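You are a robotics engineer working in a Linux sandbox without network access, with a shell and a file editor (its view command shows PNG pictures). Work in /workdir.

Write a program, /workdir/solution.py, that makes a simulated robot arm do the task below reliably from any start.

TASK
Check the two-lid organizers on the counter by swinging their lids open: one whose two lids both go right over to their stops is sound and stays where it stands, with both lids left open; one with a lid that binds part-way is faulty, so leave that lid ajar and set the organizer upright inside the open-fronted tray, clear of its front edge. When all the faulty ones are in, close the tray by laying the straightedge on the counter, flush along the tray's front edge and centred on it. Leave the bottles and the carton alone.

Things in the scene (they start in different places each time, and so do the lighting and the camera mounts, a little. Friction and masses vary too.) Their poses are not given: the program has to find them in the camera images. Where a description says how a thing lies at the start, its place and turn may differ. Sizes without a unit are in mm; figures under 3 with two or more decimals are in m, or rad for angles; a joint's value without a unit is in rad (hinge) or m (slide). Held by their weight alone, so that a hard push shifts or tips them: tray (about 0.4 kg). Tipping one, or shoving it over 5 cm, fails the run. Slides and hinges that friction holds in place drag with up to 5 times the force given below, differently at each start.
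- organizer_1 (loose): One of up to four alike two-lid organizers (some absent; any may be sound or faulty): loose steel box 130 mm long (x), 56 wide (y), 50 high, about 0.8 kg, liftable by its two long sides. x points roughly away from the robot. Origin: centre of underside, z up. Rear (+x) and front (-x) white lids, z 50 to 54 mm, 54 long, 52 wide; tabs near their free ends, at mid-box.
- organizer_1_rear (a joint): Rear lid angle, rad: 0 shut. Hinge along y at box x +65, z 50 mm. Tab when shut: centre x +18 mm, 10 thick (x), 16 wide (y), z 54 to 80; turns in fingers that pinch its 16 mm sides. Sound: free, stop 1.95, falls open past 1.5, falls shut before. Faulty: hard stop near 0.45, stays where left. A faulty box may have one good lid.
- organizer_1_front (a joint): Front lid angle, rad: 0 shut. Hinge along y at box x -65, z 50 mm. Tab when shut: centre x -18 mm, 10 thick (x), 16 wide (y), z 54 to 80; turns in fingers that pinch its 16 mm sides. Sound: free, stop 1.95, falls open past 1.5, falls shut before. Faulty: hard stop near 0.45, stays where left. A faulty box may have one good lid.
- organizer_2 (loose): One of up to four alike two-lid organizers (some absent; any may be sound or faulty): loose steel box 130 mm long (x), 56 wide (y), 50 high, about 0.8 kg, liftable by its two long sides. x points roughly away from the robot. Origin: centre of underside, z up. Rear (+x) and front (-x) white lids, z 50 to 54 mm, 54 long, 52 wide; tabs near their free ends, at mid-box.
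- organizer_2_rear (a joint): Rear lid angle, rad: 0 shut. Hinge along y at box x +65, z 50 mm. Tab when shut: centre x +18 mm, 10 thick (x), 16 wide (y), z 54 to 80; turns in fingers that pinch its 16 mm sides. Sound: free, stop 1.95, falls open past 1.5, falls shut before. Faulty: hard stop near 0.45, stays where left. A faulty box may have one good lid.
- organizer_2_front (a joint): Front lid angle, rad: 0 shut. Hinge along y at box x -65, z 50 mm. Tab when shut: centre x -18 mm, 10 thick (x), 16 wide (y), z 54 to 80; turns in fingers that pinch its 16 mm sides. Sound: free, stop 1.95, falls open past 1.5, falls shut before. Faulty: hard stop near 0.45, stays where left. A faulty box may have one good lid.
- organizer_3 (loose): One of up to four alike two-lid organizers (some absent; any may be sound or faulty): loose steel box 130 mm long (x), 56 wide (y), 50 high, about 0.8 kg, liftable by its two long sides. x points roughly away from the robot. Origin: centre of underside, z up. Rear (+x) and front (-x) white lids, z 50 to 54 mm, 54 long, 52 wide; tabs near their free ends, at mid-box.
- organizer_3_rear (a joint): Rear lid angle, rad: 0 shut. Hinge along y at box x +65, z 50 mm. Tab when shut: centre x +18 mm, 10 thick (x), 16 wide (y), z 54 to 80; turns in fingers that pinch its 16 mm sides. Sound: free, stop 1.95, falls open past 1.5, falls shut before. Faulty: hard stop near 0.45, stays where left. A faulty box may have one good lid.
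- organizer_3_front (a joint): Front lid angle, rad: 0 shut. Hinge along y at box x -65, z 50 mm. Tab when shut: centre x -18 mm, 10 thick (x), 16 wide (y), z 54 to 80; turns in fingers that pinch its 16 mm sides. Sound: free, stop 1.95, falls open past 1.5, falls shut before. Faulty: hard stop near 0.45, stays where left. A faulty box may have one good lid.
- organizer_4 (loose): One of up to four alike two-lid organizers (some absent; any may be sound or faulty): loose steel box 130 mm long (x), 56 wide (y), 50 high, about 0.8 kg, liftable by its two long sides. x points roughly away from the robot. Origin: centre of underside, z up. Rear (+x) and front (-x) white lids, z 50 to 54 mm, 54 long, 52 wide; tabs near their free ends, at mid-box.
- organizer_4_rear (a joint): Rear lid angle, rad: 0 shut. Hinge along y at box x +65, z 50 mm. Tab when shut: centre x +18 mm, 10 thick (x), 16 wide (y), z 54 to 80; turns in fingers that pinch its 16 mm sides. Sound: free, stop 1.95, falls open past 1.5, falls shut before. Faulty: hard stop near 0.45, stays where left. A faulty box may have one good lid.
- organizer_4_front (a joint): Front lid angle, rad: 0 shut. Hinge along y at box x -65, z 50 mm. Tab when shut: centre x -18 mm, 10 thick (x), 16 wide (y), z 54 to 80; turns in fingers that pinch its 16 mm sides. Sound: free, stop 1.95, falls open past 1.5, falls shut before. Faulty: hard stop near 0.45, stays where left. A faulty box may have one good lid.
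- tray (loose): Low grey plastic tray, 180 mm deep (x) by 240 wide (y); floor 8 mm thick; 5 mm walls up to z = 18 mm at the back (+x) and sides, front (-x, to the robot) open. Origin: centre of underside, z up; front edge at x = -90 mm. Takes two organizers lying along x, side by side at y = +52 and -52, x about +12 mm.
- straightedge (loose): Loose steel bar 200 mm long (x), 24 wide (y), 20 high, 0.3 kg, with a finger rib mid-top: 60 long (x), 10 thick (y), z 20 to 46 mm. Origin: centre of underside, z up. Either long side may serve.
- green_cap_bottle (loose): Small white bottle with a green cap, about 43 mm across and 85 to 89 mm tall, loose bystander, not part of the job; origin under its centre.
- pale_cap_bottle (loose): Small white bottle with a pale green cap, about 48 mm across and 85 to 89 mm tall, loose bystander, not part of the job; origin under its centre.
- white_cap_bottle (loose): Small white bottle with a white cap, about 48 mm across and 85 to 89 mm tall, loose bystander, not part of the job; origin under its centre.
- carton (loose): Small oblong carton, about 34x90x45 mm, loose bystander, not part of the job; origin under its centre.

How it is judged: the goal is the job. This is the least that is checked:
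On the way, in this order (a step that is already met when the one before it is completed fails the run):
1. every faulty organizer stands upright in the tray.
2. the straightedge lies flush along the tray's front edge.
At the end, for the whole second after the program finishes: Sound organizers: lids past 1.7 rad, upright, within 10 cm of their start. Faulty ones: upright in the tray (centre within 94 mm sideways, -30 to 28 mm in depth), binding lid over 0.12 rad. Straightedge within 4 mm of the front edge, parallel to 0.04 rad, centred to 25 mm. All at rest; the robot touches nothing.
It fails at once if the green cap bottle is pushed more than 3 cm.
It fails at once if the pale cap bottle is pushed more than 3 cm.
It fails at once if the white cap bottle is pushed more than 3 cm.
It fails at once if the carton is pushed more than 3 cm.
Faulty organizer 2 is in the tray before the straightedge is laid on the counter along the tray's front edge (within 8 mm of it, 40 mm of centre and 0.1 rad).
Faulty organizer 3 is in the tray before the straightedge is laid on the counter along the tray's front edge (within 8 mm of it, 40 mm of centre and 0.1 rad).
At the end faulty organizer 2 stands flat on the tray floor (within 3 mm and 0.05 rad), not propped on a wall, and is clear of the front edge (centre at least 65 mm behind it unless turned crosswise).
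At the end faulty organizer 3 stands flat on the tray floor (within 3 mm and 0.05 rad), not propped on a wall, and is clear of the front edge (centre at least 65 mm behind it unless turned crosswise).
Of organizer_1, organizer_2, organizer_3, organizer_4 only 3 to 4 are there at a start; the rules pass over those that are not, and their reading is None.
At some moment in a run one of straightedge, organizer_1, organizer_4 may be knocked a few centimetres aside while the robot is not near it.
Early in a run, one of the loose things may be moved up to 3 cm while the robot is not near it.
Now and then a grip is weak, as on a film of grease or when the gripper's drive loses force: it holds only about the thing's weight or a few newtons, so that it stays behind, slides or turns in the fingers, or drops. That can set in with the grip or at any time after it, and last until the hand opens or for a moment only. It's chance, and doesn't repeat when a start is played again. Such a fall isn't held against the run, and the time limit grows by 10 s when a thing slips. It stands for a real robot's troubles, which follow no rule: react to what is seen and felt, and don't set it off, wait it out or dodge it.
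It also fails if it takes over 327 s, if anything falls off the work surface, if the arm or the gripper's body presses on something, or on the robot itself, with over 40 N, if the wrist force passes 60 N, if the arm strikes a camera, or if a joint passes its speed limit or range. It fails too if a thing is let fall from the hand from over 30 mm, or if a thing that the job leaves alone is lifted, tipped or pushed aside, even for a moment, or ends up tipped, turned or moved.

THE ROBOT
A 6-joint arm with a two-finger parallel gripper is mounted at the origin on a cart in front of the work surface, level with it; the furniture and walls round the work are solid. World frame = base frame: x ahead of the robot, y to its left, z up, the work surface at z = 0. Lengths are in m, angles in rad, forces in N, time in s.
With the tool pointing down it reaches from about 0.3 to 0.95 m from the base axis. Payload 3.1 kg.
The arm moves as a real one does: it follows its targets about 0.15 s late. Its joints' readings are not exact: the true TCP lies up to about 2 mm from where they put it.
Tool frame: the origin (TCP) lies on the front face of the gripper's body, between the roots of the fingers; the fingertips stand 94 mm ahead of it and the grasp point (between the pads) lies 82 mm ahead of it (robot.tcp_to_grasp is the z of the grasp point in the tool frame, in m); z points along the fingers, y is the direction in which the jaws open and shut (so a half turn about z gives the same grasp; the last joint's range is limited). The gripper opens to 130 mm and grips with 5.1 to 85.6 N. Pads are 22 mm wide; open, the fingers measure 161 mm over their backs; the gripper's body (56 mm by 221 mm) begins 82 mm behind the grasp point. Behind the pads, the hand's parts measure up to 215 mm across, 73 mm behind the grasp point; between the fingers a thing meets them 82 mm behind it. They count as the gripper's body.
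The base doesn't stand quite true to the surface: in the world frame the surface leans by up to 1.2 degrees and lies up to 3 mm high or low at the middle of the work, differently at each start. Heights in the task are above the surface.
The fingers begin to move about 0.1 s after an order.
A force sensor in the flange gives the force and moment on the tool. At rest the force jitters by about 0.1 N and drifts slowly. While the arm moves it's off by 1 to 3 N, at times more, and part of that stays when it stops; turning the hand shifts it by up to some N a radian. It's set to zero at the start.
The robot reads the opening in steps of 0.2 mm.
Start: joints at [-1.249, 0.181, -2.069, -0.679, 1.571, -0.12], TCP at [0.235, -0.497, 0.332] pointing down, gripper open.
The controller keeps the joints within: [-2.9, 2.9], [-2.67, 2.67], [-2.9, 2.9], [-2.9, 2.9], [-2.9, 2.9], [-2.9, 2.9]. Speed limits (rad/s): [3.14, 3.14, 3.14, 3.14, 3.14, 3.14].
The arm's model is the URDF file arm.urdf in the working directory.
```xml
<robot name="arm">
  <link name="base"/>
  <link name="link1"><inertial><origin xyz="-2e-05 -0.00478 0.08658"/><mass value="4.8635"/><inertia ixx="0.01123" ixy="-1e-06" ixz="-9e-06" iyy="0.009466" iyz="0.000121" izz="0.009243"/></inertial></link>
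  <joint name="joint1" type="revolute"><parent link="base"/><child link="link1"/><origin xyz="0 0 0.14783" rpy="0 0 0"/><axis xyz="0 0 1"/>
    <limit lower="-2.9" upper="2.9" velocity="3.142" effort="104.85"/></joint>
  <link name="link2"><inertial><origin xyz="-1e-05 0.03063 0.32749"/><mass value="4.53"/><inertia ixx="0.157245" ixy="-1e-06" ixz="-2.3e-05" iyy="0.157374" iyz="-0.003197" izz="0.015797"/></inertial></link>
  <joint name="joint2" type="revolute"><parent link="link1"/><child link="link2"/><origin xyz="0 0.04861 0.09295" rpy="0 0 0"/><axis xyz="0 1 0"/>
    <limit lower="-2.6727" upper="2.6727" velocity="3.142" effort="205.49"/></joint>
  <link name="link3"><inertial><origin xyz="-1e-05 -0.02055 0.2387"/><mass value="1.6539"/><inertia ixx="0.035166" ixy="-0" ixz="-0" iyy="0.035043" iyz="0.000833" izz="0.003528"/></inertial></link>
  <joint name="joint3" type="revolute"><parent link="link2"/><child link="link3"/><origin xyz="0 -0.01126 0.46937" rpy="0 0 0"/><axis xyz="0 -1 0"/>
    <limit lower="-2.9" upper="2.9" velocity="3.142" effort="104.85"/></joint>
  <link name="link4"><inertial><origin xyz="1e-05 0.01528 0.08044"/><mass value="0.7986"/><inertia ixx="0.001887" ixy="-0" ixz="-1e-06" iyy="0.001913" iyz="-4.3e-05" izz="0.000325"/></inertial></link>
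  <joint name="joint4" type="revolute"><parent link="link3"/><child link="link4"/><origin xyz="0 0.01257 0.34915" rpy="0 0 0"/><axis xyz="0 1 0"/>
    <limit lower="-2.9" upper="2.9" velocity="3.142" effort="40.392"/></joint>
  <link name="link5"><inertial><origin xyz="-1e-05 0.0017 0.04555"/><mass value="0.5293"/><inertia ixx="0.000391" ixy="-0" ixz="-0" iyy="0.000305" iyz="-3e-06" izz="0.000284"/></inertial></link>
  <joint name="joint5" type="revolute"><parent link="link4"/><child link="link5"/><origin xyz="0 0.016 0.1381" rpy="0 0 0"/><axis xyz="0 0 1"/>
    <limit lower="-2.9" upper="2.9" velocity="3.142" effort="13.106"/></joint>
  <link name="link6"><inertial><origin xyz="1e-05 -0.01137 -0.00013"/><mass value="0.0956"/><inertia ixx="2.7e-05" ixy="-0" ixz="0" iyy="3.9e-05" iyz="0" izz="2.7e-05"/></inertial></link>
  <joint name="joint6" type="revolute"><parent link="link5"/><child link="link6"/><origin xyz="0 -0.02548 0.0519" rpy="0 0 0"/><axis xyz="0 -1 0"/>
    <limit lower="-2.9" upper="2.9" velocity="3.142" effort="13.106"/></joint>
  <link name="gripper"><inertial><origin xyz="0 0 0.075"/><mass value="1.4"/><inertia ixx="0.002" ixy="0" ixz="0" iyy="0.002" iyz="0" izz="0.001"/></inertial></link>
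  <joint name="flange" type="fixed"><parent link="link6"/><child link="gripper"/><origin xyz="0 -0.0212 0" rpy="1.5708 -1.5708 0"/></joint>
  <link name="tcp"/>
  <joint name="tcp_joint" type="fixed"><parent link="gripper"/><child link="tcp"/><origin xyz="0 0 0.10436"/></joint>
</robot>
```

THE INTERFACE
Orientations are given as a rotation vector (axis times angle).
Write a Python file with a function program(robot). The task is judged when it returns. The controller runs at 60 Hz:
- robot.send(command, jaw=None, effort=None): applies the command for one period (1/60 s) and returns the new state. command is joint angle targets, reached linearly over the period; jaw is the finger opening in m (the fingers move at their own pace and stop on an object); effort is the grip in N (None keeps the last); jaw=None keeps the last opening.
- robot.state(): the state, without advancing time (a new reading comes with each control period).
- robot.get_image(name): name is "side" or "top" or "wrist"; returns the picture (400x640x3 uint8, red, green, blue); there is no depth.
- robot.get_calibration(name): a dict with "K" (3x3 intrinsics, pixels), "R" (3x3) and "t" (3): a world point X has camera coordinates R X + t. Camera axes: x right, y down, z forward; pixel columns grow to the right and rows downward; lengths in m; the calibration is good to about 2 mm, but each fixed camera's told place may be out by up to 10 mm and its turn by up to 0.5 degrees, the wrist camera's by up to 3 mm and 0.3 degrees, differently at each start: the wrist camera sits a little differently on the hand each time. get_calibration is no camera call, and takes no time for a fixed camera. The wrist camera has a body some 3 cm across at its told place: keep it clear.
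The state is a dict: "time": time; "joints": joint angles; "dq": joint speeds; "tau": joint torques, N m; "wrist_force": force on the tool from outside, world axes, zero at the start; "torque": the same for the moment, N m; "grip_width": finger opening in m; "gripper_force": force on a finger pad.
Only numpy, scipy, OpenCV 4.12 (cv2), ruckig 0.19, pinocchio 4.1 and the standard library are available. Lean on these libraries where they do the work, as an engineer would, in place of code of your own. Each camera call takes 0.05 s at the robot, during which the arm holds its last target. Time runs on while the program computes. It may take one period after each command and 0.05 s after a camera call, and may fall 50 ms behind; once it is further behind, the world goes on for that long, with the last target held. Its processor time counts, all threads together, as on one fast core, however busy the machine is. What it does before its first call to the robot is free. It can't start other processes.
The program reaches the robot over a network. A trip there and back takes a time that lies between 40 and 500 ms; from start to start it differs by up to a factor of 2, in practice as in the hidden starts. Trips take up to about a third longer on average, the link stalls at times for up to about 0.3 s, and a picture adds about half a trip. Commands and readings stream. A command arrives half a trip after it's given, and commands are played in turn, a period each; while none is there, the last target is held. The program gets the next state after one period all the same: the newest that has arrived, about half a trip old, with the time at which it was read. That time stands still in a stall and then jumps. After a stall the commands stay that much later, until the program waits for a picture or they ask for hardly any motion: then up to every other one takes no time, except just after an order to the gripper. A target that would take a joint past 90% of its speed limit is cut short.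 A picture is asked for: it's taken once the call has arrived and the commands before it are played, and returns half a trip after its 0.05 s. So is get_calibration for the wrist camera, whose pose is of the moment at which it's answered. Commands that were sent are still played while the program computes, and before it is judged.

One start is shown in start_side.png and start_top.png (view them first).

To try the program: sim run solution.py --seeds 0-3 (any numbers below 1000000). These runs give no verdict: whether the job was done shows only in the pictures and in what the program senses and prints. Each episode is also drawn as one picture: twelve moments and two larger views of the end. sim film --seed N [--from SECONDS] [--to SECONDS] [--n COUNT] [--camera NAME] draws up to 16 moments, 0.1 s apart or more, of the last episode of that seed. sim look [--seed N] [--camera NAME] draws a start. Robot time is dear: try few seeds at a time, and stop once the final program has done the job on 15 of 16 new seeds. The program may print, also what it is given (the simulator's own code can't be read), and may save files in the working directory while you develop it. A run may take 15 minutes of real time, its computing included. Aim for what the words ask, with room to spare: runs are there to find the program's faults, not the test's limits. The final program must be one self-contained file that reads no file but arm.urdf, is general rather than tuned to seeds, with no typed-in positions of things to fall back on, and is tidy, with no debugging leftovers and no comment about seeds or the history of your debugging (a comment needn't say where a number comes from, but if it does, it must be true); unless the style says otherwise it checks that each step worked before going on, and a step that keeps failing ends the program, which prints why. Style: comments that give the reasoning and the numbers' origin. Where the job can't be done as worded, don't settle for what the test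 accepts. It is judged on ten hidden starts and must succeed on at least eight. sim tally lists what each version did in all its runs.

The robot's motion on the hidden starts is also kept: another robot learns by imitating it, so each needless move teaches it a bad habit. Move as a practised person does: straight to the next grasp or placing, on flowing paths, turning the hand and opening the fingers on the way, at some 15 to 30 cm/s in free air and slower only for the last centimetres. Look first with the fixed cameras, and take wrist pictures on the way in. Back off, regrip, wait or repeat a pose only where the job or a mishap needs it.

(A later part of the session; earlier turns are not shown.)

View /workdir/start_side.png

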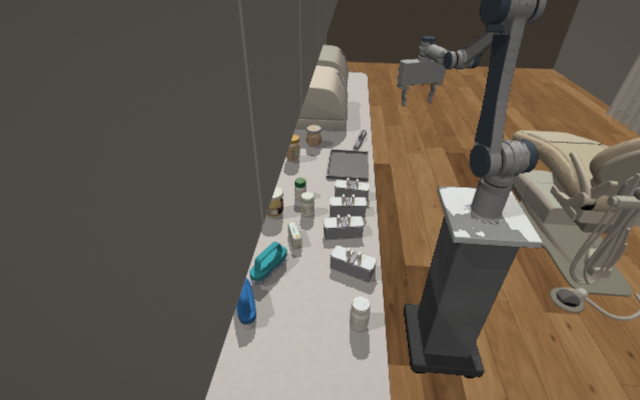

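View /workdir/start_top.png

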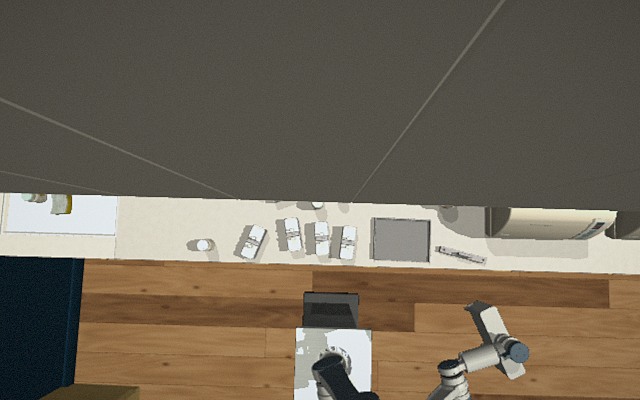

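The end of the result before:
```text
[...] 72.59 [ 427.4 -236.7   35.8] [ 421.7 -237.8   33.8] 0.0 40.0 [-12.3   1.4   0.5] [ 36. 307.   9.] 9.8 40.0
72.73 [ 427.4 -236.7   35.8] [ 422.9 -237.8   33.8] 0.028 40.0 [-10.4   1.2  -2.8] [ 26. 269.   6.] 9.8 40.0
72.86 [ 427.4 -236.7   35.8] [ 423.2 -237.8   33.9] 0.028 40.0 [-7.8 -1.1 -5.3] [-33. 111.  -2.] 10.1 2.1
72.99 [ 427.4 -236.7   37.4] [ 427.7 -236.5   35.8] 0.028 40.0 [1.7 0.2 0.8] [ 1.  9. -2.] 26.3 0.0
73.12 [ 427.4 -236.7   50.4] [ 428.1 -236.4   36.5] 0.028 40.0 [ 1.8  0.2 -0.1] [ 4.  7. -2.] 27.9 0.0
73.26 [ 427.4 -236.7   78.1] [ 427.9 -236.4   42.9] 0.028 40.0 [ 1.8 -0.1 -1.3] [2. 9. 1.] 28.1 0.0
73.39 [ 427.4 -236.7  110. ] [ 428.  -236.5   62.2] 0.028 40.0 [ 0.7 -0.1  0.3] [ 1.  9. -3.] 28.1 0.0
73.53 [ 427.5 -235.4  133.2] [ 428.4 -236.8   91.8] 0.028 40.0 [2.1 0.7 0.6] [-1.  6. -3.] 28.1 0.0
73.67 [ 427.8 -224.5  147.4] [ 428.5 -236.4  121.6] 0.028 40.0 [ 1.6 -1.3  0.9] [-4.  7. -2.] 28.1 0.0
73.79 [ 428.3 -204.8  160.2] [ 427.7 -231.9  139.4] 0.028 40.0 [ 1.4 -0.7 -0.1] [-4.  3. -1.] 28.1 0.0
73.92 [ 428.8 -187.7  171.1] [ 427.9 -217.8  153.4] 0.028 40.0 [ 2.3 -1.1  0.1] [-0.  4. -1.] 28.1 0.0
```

```bash
cd /workdir && awk 'length>120{print FILENAME": "FNR": "length}' solution.py; python3 -m py_compile solution.py; cat > ends.py <<'E'
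import sys,glob,cv2,numpy as np,os
rows=[]
for s in sys.argv[1:]:
    im=cv2.imread(max(glob.glob(f'pics/film_*_{s}.png'),key=os.path.getmtime))
    a=cv2.resize(im[40:225,80:220],None,fx=330/185,fy=330/185,interpolation=cv2.INTER_CUBIC)[:330]
    b=cv2.resize(im[490:675,980:1120],None,fx=330/185,fy=330/185,interpolation=cv2.INTER_CUBIC)[:330]
    t=cv2.resize(im[865:997,740:1060],None,fx=2.5,fy=2.5,interpolation=cv2.INTER_CUBIC)[:330]
    r=np.hstack([a,b,im[675:1005,:600],t]); cv2.putText(r,s,(5,25),0,.9,(0,255,255),2); rows.append(r)
cv2.imwrite('m.png',np.vstack(rows))
E
sim run solution.py --seeds 20-23; sim tally | tail -1; python3 ends.py 20 21 22 23
```

View /workdir/m.png

```text
seed 20: ran (81.93 s, 4.79 s of it while the program computed)
  peaks (forces smoothed over 0.04 s; joint_speed as a share of its limit): {'wrist_N': 31.34, 'joint_speed': 0.34}
  printed:
    the organizer from y = -0.02 is faulty
    the organizer from y = +0.11 is sound
    the organizer from y = +0.17 is sound
    the organizer from y = +0.31 is faulty
    done
seed 21: ran (76.89 s, 3.92 s of it while the program computed)
  peaks (forces smoothed over 0.04 s; joint_speed as a share of its limit): {'wrist_N': 30.46, 'joint_speed': 0.5}
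  printed:
    the organizer from y = -0.03 is sound
    the organizer from y = +0.15 is faulty
    the organizer from y = +0.26 is faulty
    the organizer from y = +0.42 is sound
    done
seed 22: ran (78.28 s, 3.96 s of it while the program computed)
  peaks (forces smoothed over 0.04 s; joint_speed as a share of its limit): {'wrist_N': 30.76, 'joint_speed': 0.27}
  printed:
    the organizer from y = +0.08 is faulty
    the organizer from y = +0.13 is sound
    the organizer from y = +0.29 is faulty
    the organizer from y = +0.42 is sound
    done
seed 23: ran (81.01 s, 3.8 s of it while the program computed)
  peaks (forces smoothed over 0.04 s; joint_speed as a share of its limit): {'wrist_N': 24.8, 'joint_speed': 0.51}
  printed:
    the organizer from y = -0.06 is sound
    the organizer from y = +0.17 is faulty
    the organizer from y = +0.27 is faulty
    the organizer from y = +0.44 is sound
    done
seed 20 drawn, picture: /workdir/pics/film_41_20.png
seed 21 drawn, picture: /workdir/pics/film_41_21.png
seed 22 drawn, picture: /workdir/pics/film_41_22.png
seed 23 drawn, picture: /workdir/pics/film_41_23.png
4 run
version 15, solution.py as it stands: 4 runs, on seeds 20-23; peak wrist force 31 N, highest fall 0 mm, largest shift of a thing to be left alone 0 mm
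```

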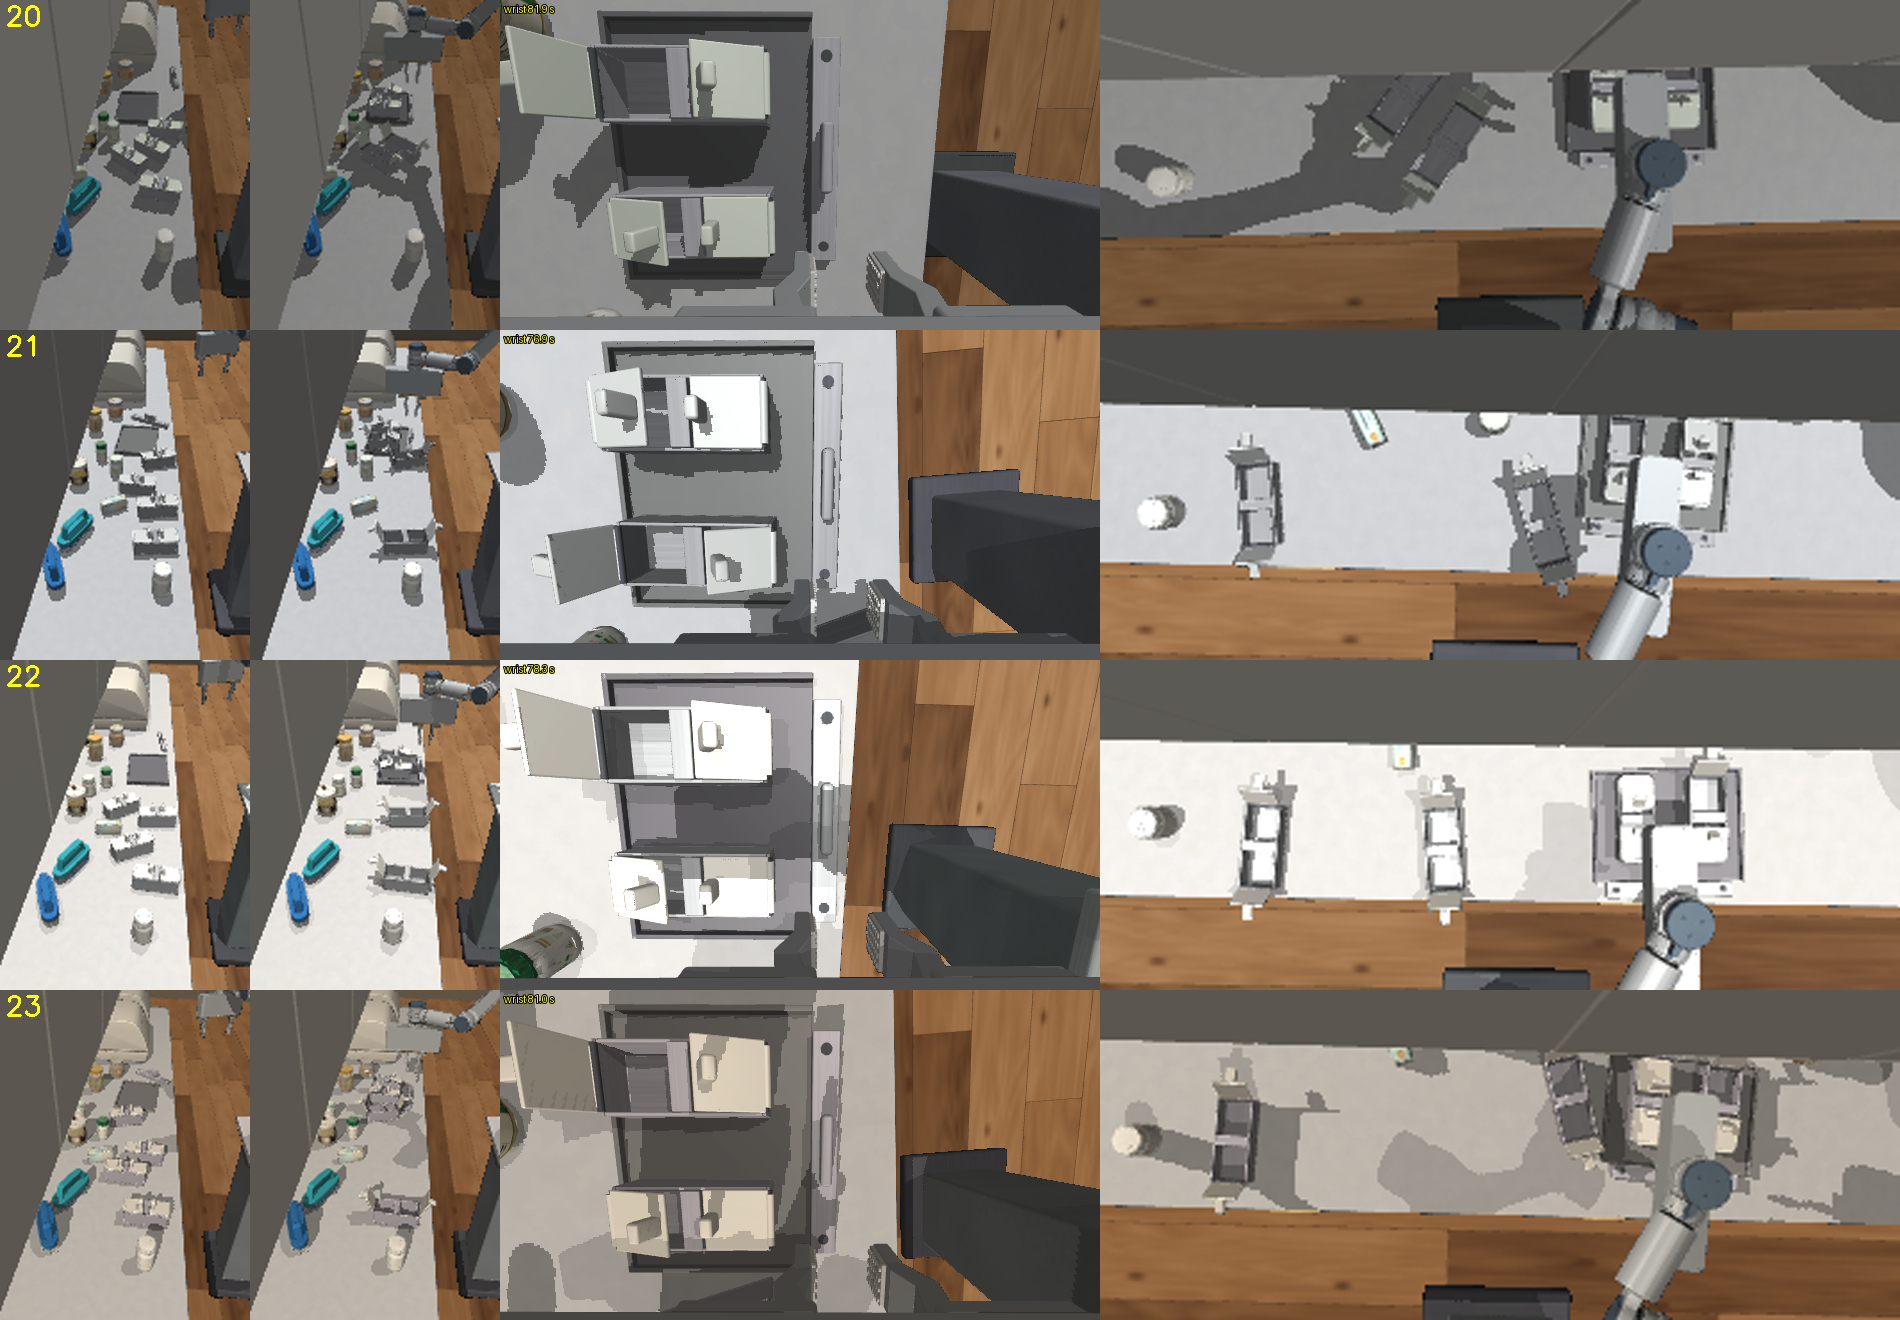

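```bash
cd /workdir && sim run solution.py --seeds 24-27 | grep -v drawn; sim tally | tail -1; python3 ends.py 24 25 26 27
```

View /workdir/m.png

```text
seed 24: ran (62.08 s, 3.23 s of it while the program computed)
  peaks (forces smoothed over 0.04 s; joint_speed as a share of its limit): {'wrist_N': 27.52, 'joint_speed': 0.26}
  printed:
    the organizer from y = +0.12 is faulty
    the organizer from y = +0.31 is sound
    the organizer from y = +0.44 is sound
    done
seed 25: ran (71.5 s, 3.82 s of it while the program computed)
  peaks (forces smoothed over 0.04 s; joint_speed as a share of its limit): {'wrist_N': 20.35, 'joint_speed': 0.6}
  printed:
    the organizer from y = +0.05 is faulty
    the organizer from y = +0.05 slipped from the fingers
    the organizer from y = +0.26 is sound
    the organizer from y = +0.40 is sound
    done
seed 26: ran (58.14 s, 3.42 s of it while the program computed)
  peaks (forces smoothed over 0.04 s; joint_speed as a share of its limit): {'wrist_N': 27.12, 'joint_speed': 0.51}
  printed:
    the organizer from y = +0.07 is sound
    the organizer from y = +0.27 is faulty
    the organizer from y = +0.40 is sound
    done
seed 27: ran (77.38 s, 4.1 s of it while the program computed)
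  peaks (forces smoothed over 0.04 s; joint_speed as a share of its limit): {'wrist_N': 25.63, 'joint_speed': 0.3}
  printed:
    the organizer from y = +0.02 is sound
    the organizer from y = +0.14 is faulty
    the organizer from y = +0.29 is sound
    the organizer from y = +0.43 is faulty
    done
4 run
version 15, solution.py as it stands: 8 runs, on seeds 20-27; peak wrist force 31 N, highest fall 0 mm, largest shift of a thing to be left alone 0 mm
```

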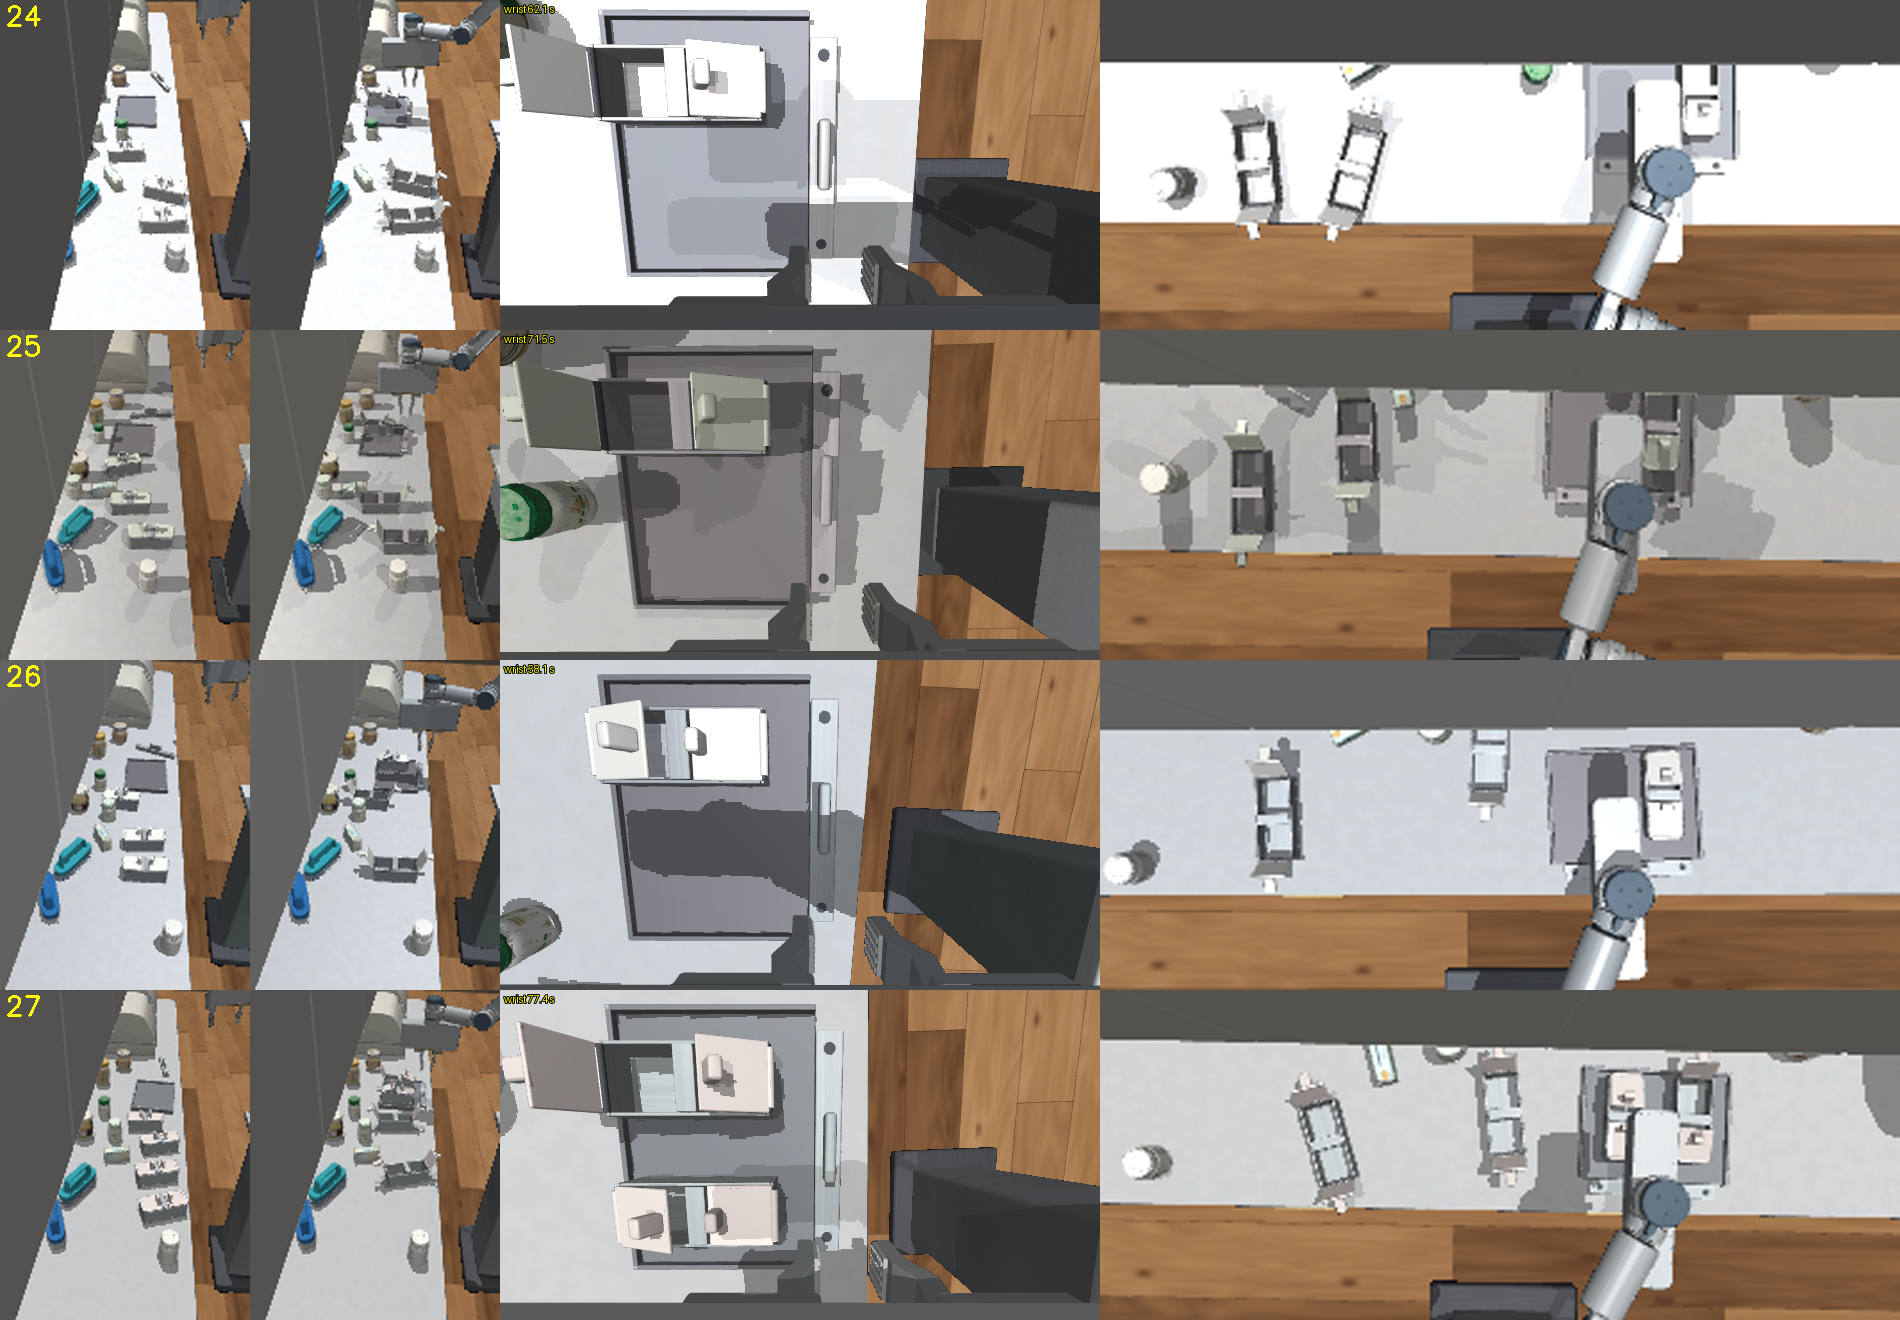

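```bash
cd /workdir && sim run solution.py --seeds 28-31 | grep -v drawn; sim tally | tail -1; python3 ends.py 28 29 30 31
```

View /workdir/m.png

```text
seed 28: ran (79.13 s, 3.89 s of it while the program computed)
  peaks (forces smoothed over 0.04 s; joint_speed as a share of its limit): {'wrist_N': 29.01, 'joint_speed': 0.52}
  printed:
    the organizer from y = +0.08 is sound
    the organizer from y = +0.19 is faulty
    the organizer from y = +0.30 is faulty
    the organizer from y = +0.46 is sound
    done
seed 29: ran (57.43 s, 3.38 s of it while the program computed)
  peaks (forces smoothed over 0.04 s; joint_speed as a share of its limit): {'wrist_N': 18.65, 'joint_speed': 0.32}
  printed:
    the organizer from y = +0.03 is faulty
    the organizer from y = +0.25 is sound
    the organizer from y = +0.38 is sound
    done
seed 30: ran (75.92 s, 4.35 s of it while the program computed)
  peaks (forces smoothed over 0.04 s; joint_speed as a share of its limit): {'wrist_N': 28.34, 'joint_speed': 0.39}
  printed:
    the organizer from y = +0.00 is faulty
    the organizer from y = +0.14 is sound
    the organizer from y = +0.24 is faulty
    the organizer from y = +0.33 is sound
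    done
seed 31: ran (63.33 s, 3.51 s of it while the program computed)
  peaks (forces smoothed over 0.04 s; joint_speed as a share of its limit): {'wrist_N': 10.71, 'joint_speed': 0.48}
  printed:
    the organizer from y = +0.06 is sound
    the organizer from y = +0.18 is faulty
    the organizer from y = +0.37 is sound
    the straightedge slipped from the fingers
    done
4 run
version 15, solution.py as it stands: 12 runs, on seeds 20-31; peak wrist force 31 N, highest fall 0 mm, largest shift of a thing to be left alone 0 mm
```

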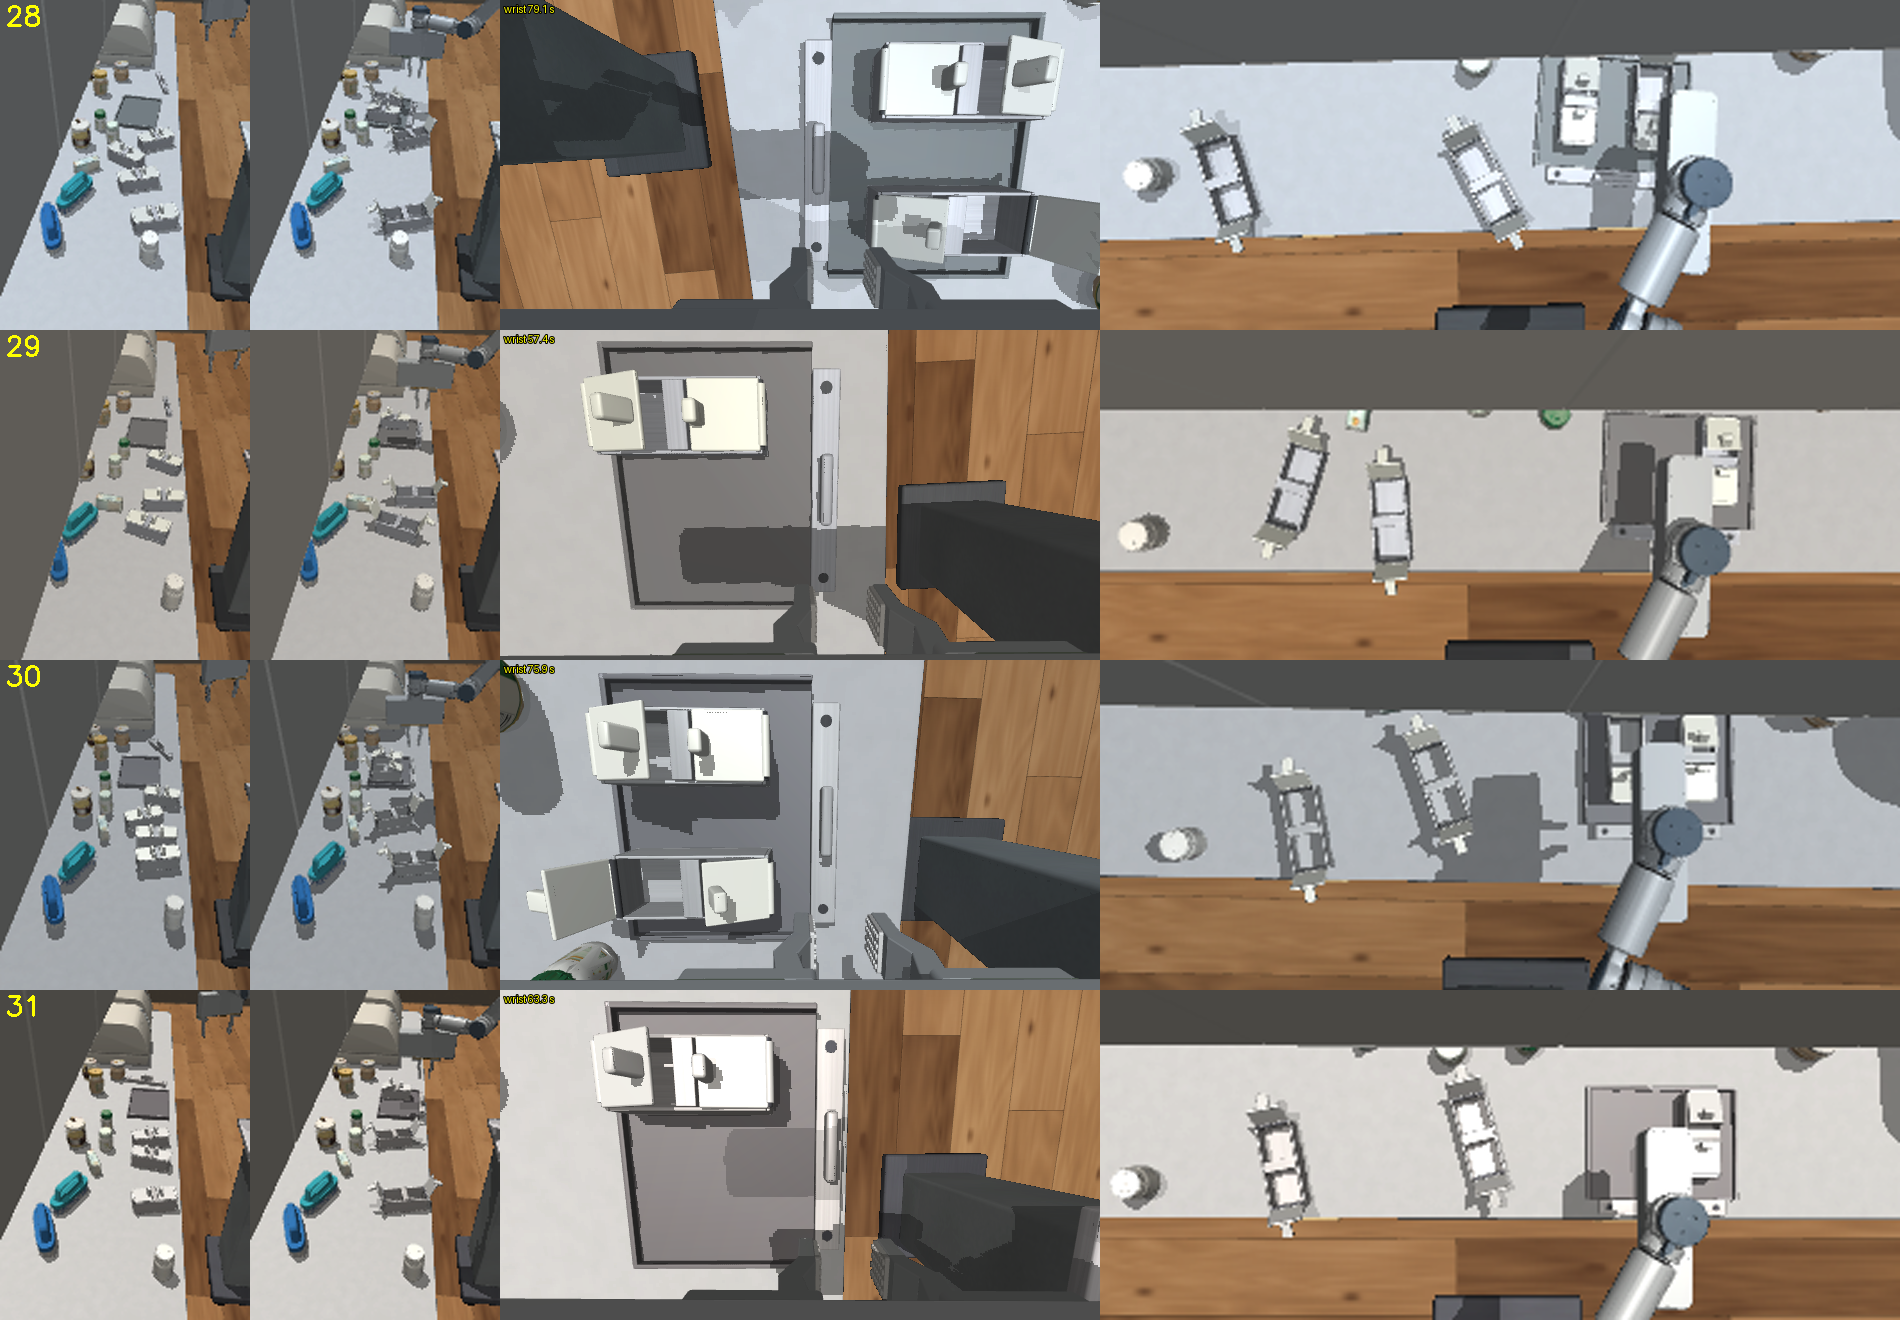

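```bash
cd /workdir && sim run solution.py --seeds 32-35 | grep -v drawn; sim tally | tail -1; python3 ends.py 32 33 34 35
```

View /workdir/m.png

```text
seed 32: ran (66.88 s, 3.79 s of it while the program computed)
  peaks (forces smoothed over 0.04 s; joint_speed as a share of its limit): {'wrist_N': 28.34, 'joint_speed': 0.45}
  printed:
    the organizer from y = +0.13 is sound
    the organizer from y = +0.25 is faulty
    the organizer from y = +0.38 is faulty
    done
seed 33: ran (59.78 s, 3.08 s of it while the program computed)
  peaks (forces smoothed over 0.04 s; joint_speed as a share of its limit): {'wrist_N': 28.74, 'joint_speed': 0.4}
  printed:
    the organizer from y = +0.16 is sound
    the organizer from y = +0.33 is sound
    the organizer from y = +0.45 is faulty
    done
seed 34: ran (81.26 s, 4.43 s of it while the program computed)
  peaks (forces smoothed over 0.04 s; joint_speed as a share of its limit): {'wrist_N': 26.73, 'joint_speed': 0.55}
  printed:
    the organizer from y = +0.03 is sound
    the organizer from y = +0.15 is sound
    the organizer from y = +0.33 is faulty
    the organizer from y = +0.33 slipped from the fingers
    the organizer from y = +0.45 is faulty
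    pushing the tray back by 7 mm, to make room for the straightedge
    done
seed 35: ran (75.76 s, 4.03 s of it while the program computed)
  peaks (forces smoothed over 0.04 s; joint_speed as a share of its limit): {'wrist_N': 27.9, 'joint_speed': 0.58}
  printed:
    the organizer from y = -0.04 is sound
    the organizer from y = +0.19 is faulty
    the organizer from y = +0.31 is sound
    the organizer from y = +0.43 is faulty
    done
4 run
version 15, solution.py as it stands: 16 runs, on seeds 20-35; peak wrist force 31 N, highest fall 0 mm, largest shift of a thing to be left alone 0 mm
```

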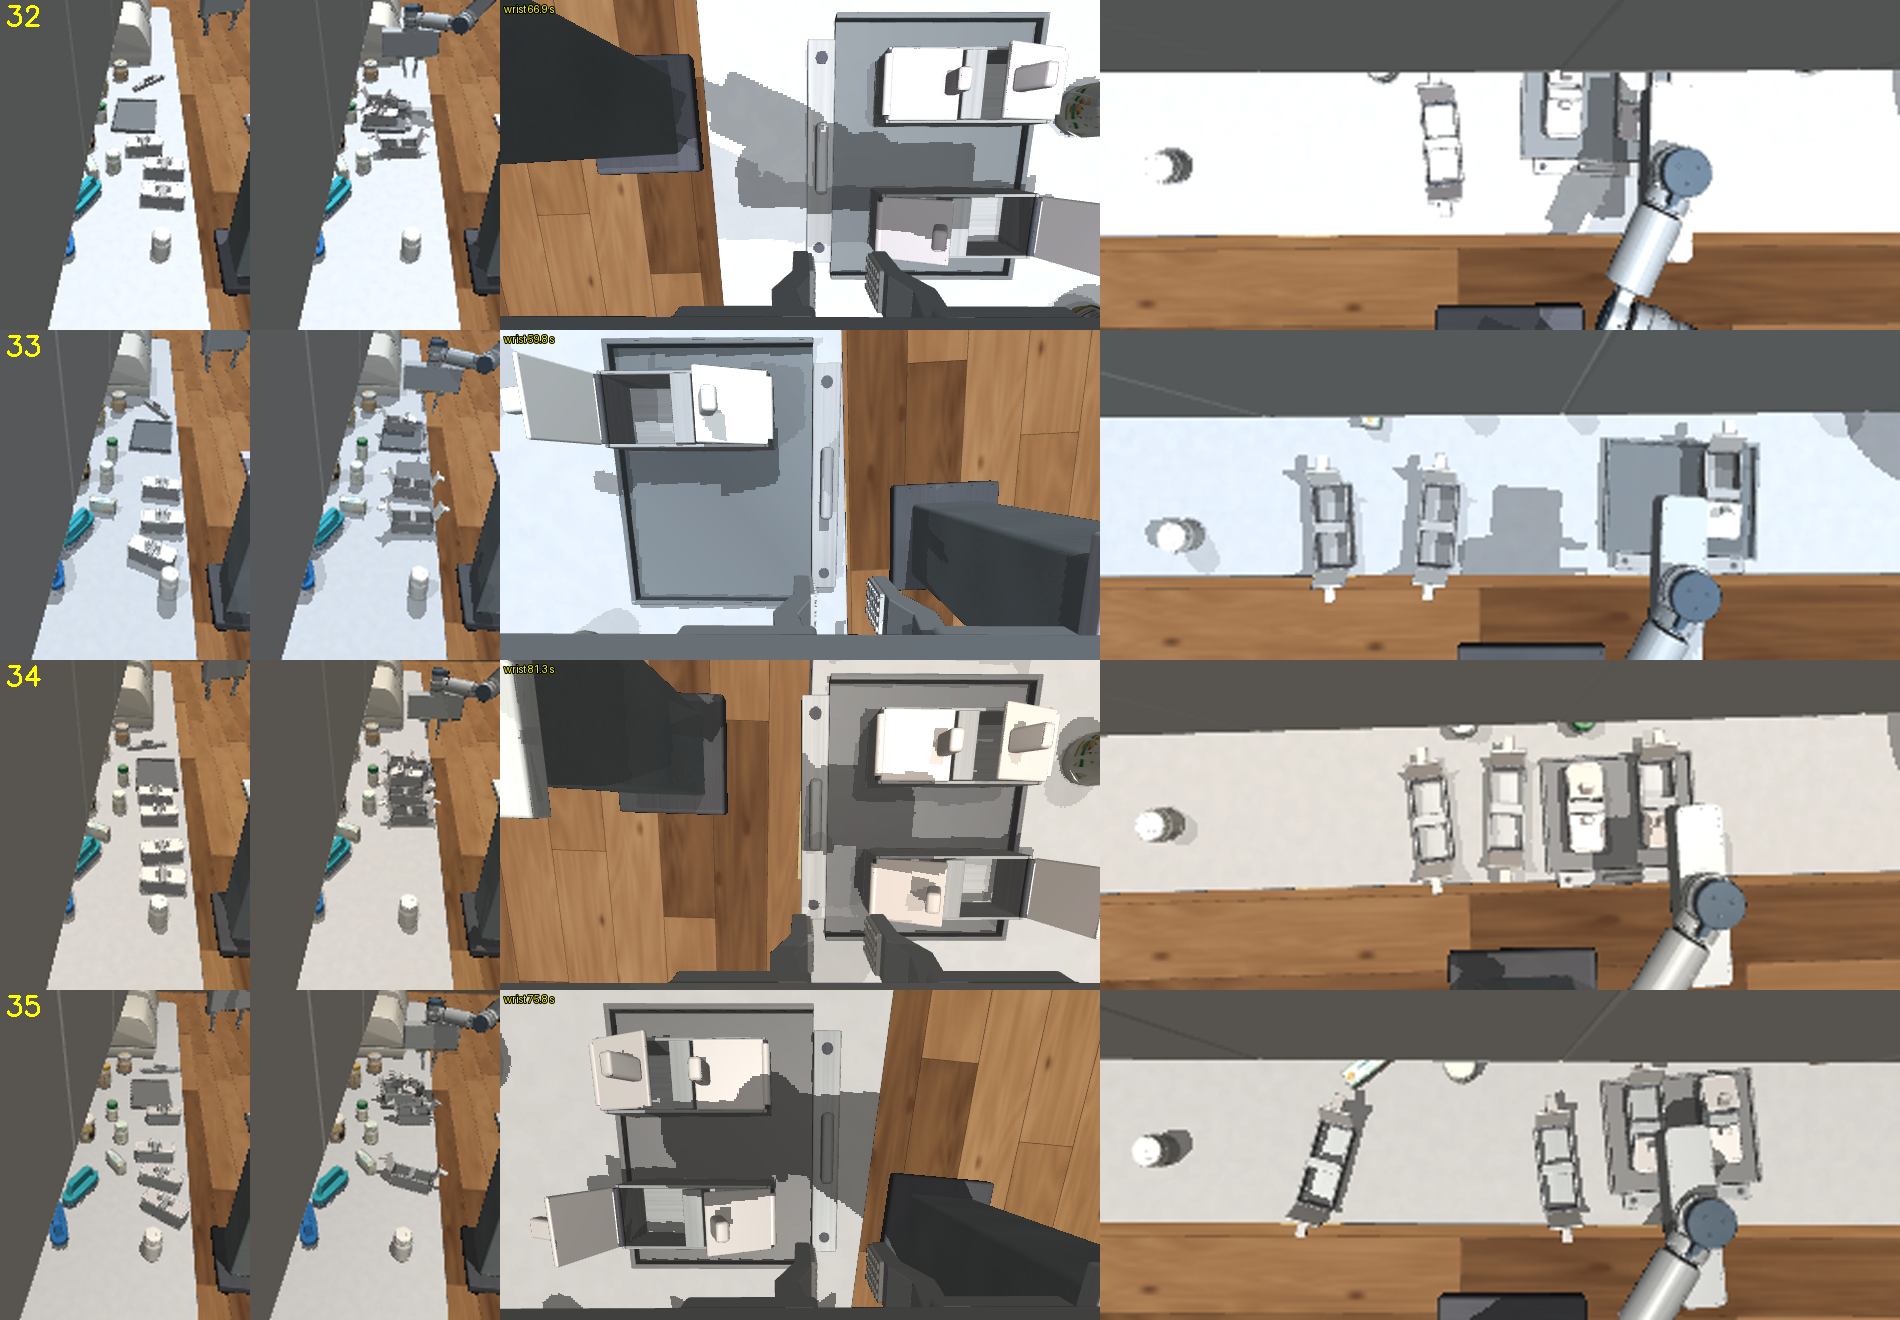

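```bash
cd /workdir && grep -n -i 'seed\|DEV\b\|LOG\b\|TRACE\|debug\|open(\|pickle' solution.py; grep -n 'print(' solution.py; grep -n '^import\|^from' solution.py; wc -l solution.py; sed -n '/def ledge_shortfall/,/def close_tray/p' solution.py; sim tally | tail -6
```

```text
224:            log = np.log(cv2.cvtColor(self.image, cv2.COLOR_RGB2GRAY) + 20)
225:            gx, gy = (cv2.Sobel(log, cv2.CV_32F, *d, scale=1 / 8) for d in ((1, 0), (0, 1)))
862:    def looks_open(self, view, box):
1145:            if box not in self.in_tray and not self.looks_open(view, box):
971:        print(f'sliding {box.name} clear of its neighbour')
1016:        print(f'{thing.name} slipped from the fingers')
1094:            print(f'pushing the tray back by {shove / MM:.0f} mm, to make room for the straightedge')
1138:            print(box.name, 'is faulty' if is_faulty(box) else 'is sound')
1154:        print('done')
1156:        print('stopped:', reason)
11:import itertools
12:from dataclasses import dataclass, field, replace
14:import cv2
15:import numpy as np
16:import pinocchio as pin
17:import ruckig
18:from scipy.ndimage import maximum_filter
1156 solution.py
    def ledge_shortfall(self):
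        """How much too near the counter's edge the tray stands; at most 2 cm of the 5 cm it may be shoved."""
        edge = front_edge(self.first_view, self.counter)
        if edge is None:
            return 0.0
        ledge = edge.actInv(self.tray.pose.act(np.array([TRAY_FRONT, 0, 0])))[0]
        return float(np.clip(LEDGE - ledge, 0, 0.02))

    def lay_bar(self):
        """One attempt at laying the straightedge; ends with a picture of where it is."""
        arm, bar, shove = self.arm, self.bar, self.ledge_shortfall()
        grasp = self.pick(bar, RIB_WIDTH, RIB_JAW)
        if grasp is None:
            return self.find(bar)
        turn, stops = self.bar_route(grasp)

        def at(gap, height=0.0):
            return self.before_tray(turn, gap, height)

        way = [Leg(stop, blend=0.8) for stop in stops] + [Leg(at(4 * MM, 0.018))]
        if not self.set_down(bar, RIB_WIDTH, at(4 * MM), *way):
            return self.recover(bar, grasp)
        # Having felt the counter, ease off it and slide to 2 mm past the edge as seen, so that the bar
        # ends up touching the tray whichever way the sight errs; farther if it would overhang the counter.
        beyond, rise = 2 * MM, MM
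        if shove:    # the yielding arm also dips a little
            print(f'pushing the tray back by {shove / MM:.0f} mm, to make room for the straightedge')
            arm.effort, beyond, rise = DRAG_EFFORT, shove + GIVE, 2.5 * MM
        flush = np.r_[at(-beyond)[:2], arm.target[2] + rise, at(0)[3]]
        if not self.carry(bar, RIB_WIDTH, Leg(raised(arm.target, 1.5 * MM), SLOW), Leg(flush, CREEP)):
            return self.recover(bar, grasp)
        self.tray.pose = self.tray.pose * pose_at(shove, 0, 0)
        arm.hold(0.15)
        self.let_go(bar, RIB_JAW)
        return self.find(bar)

    def close_tray(self):
version 10, inj.py: 3 runs, on seeds 13-15; peak wrist force 23 N, highest fall 92 mm, largest shift of a thing to be left alone 0 mm
version 11, dev.py: 1 runs, on seeds 8; peak wrist force 25 N, highest fall 0 mm, largest shift of a thing to be left alone 0 mm
version 12, solution.py: 4 runs, on seeds 16-19; peak wrist force 27 N, highest fall 1 mm, largest shift of a thing to be left alone 0 mm
version 13, dev.py: 1 runs, on seeds 17; peak wrist force 26 N, highest fall 0 mm, largest shift of a thing to be left alone 0 mm
version 14, dev.py: 1 runs, on seeds 17; peak wrist force 23 N, highest fall 0 mm, largest shift of a thing to be left alone 0 mm
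version 15, solution.py as it stands: 16 runs, on seeds 20-35; peak wrist force 31 N, highest fall 0 mm, largest shift of a thing to be left alone 0 mm
```

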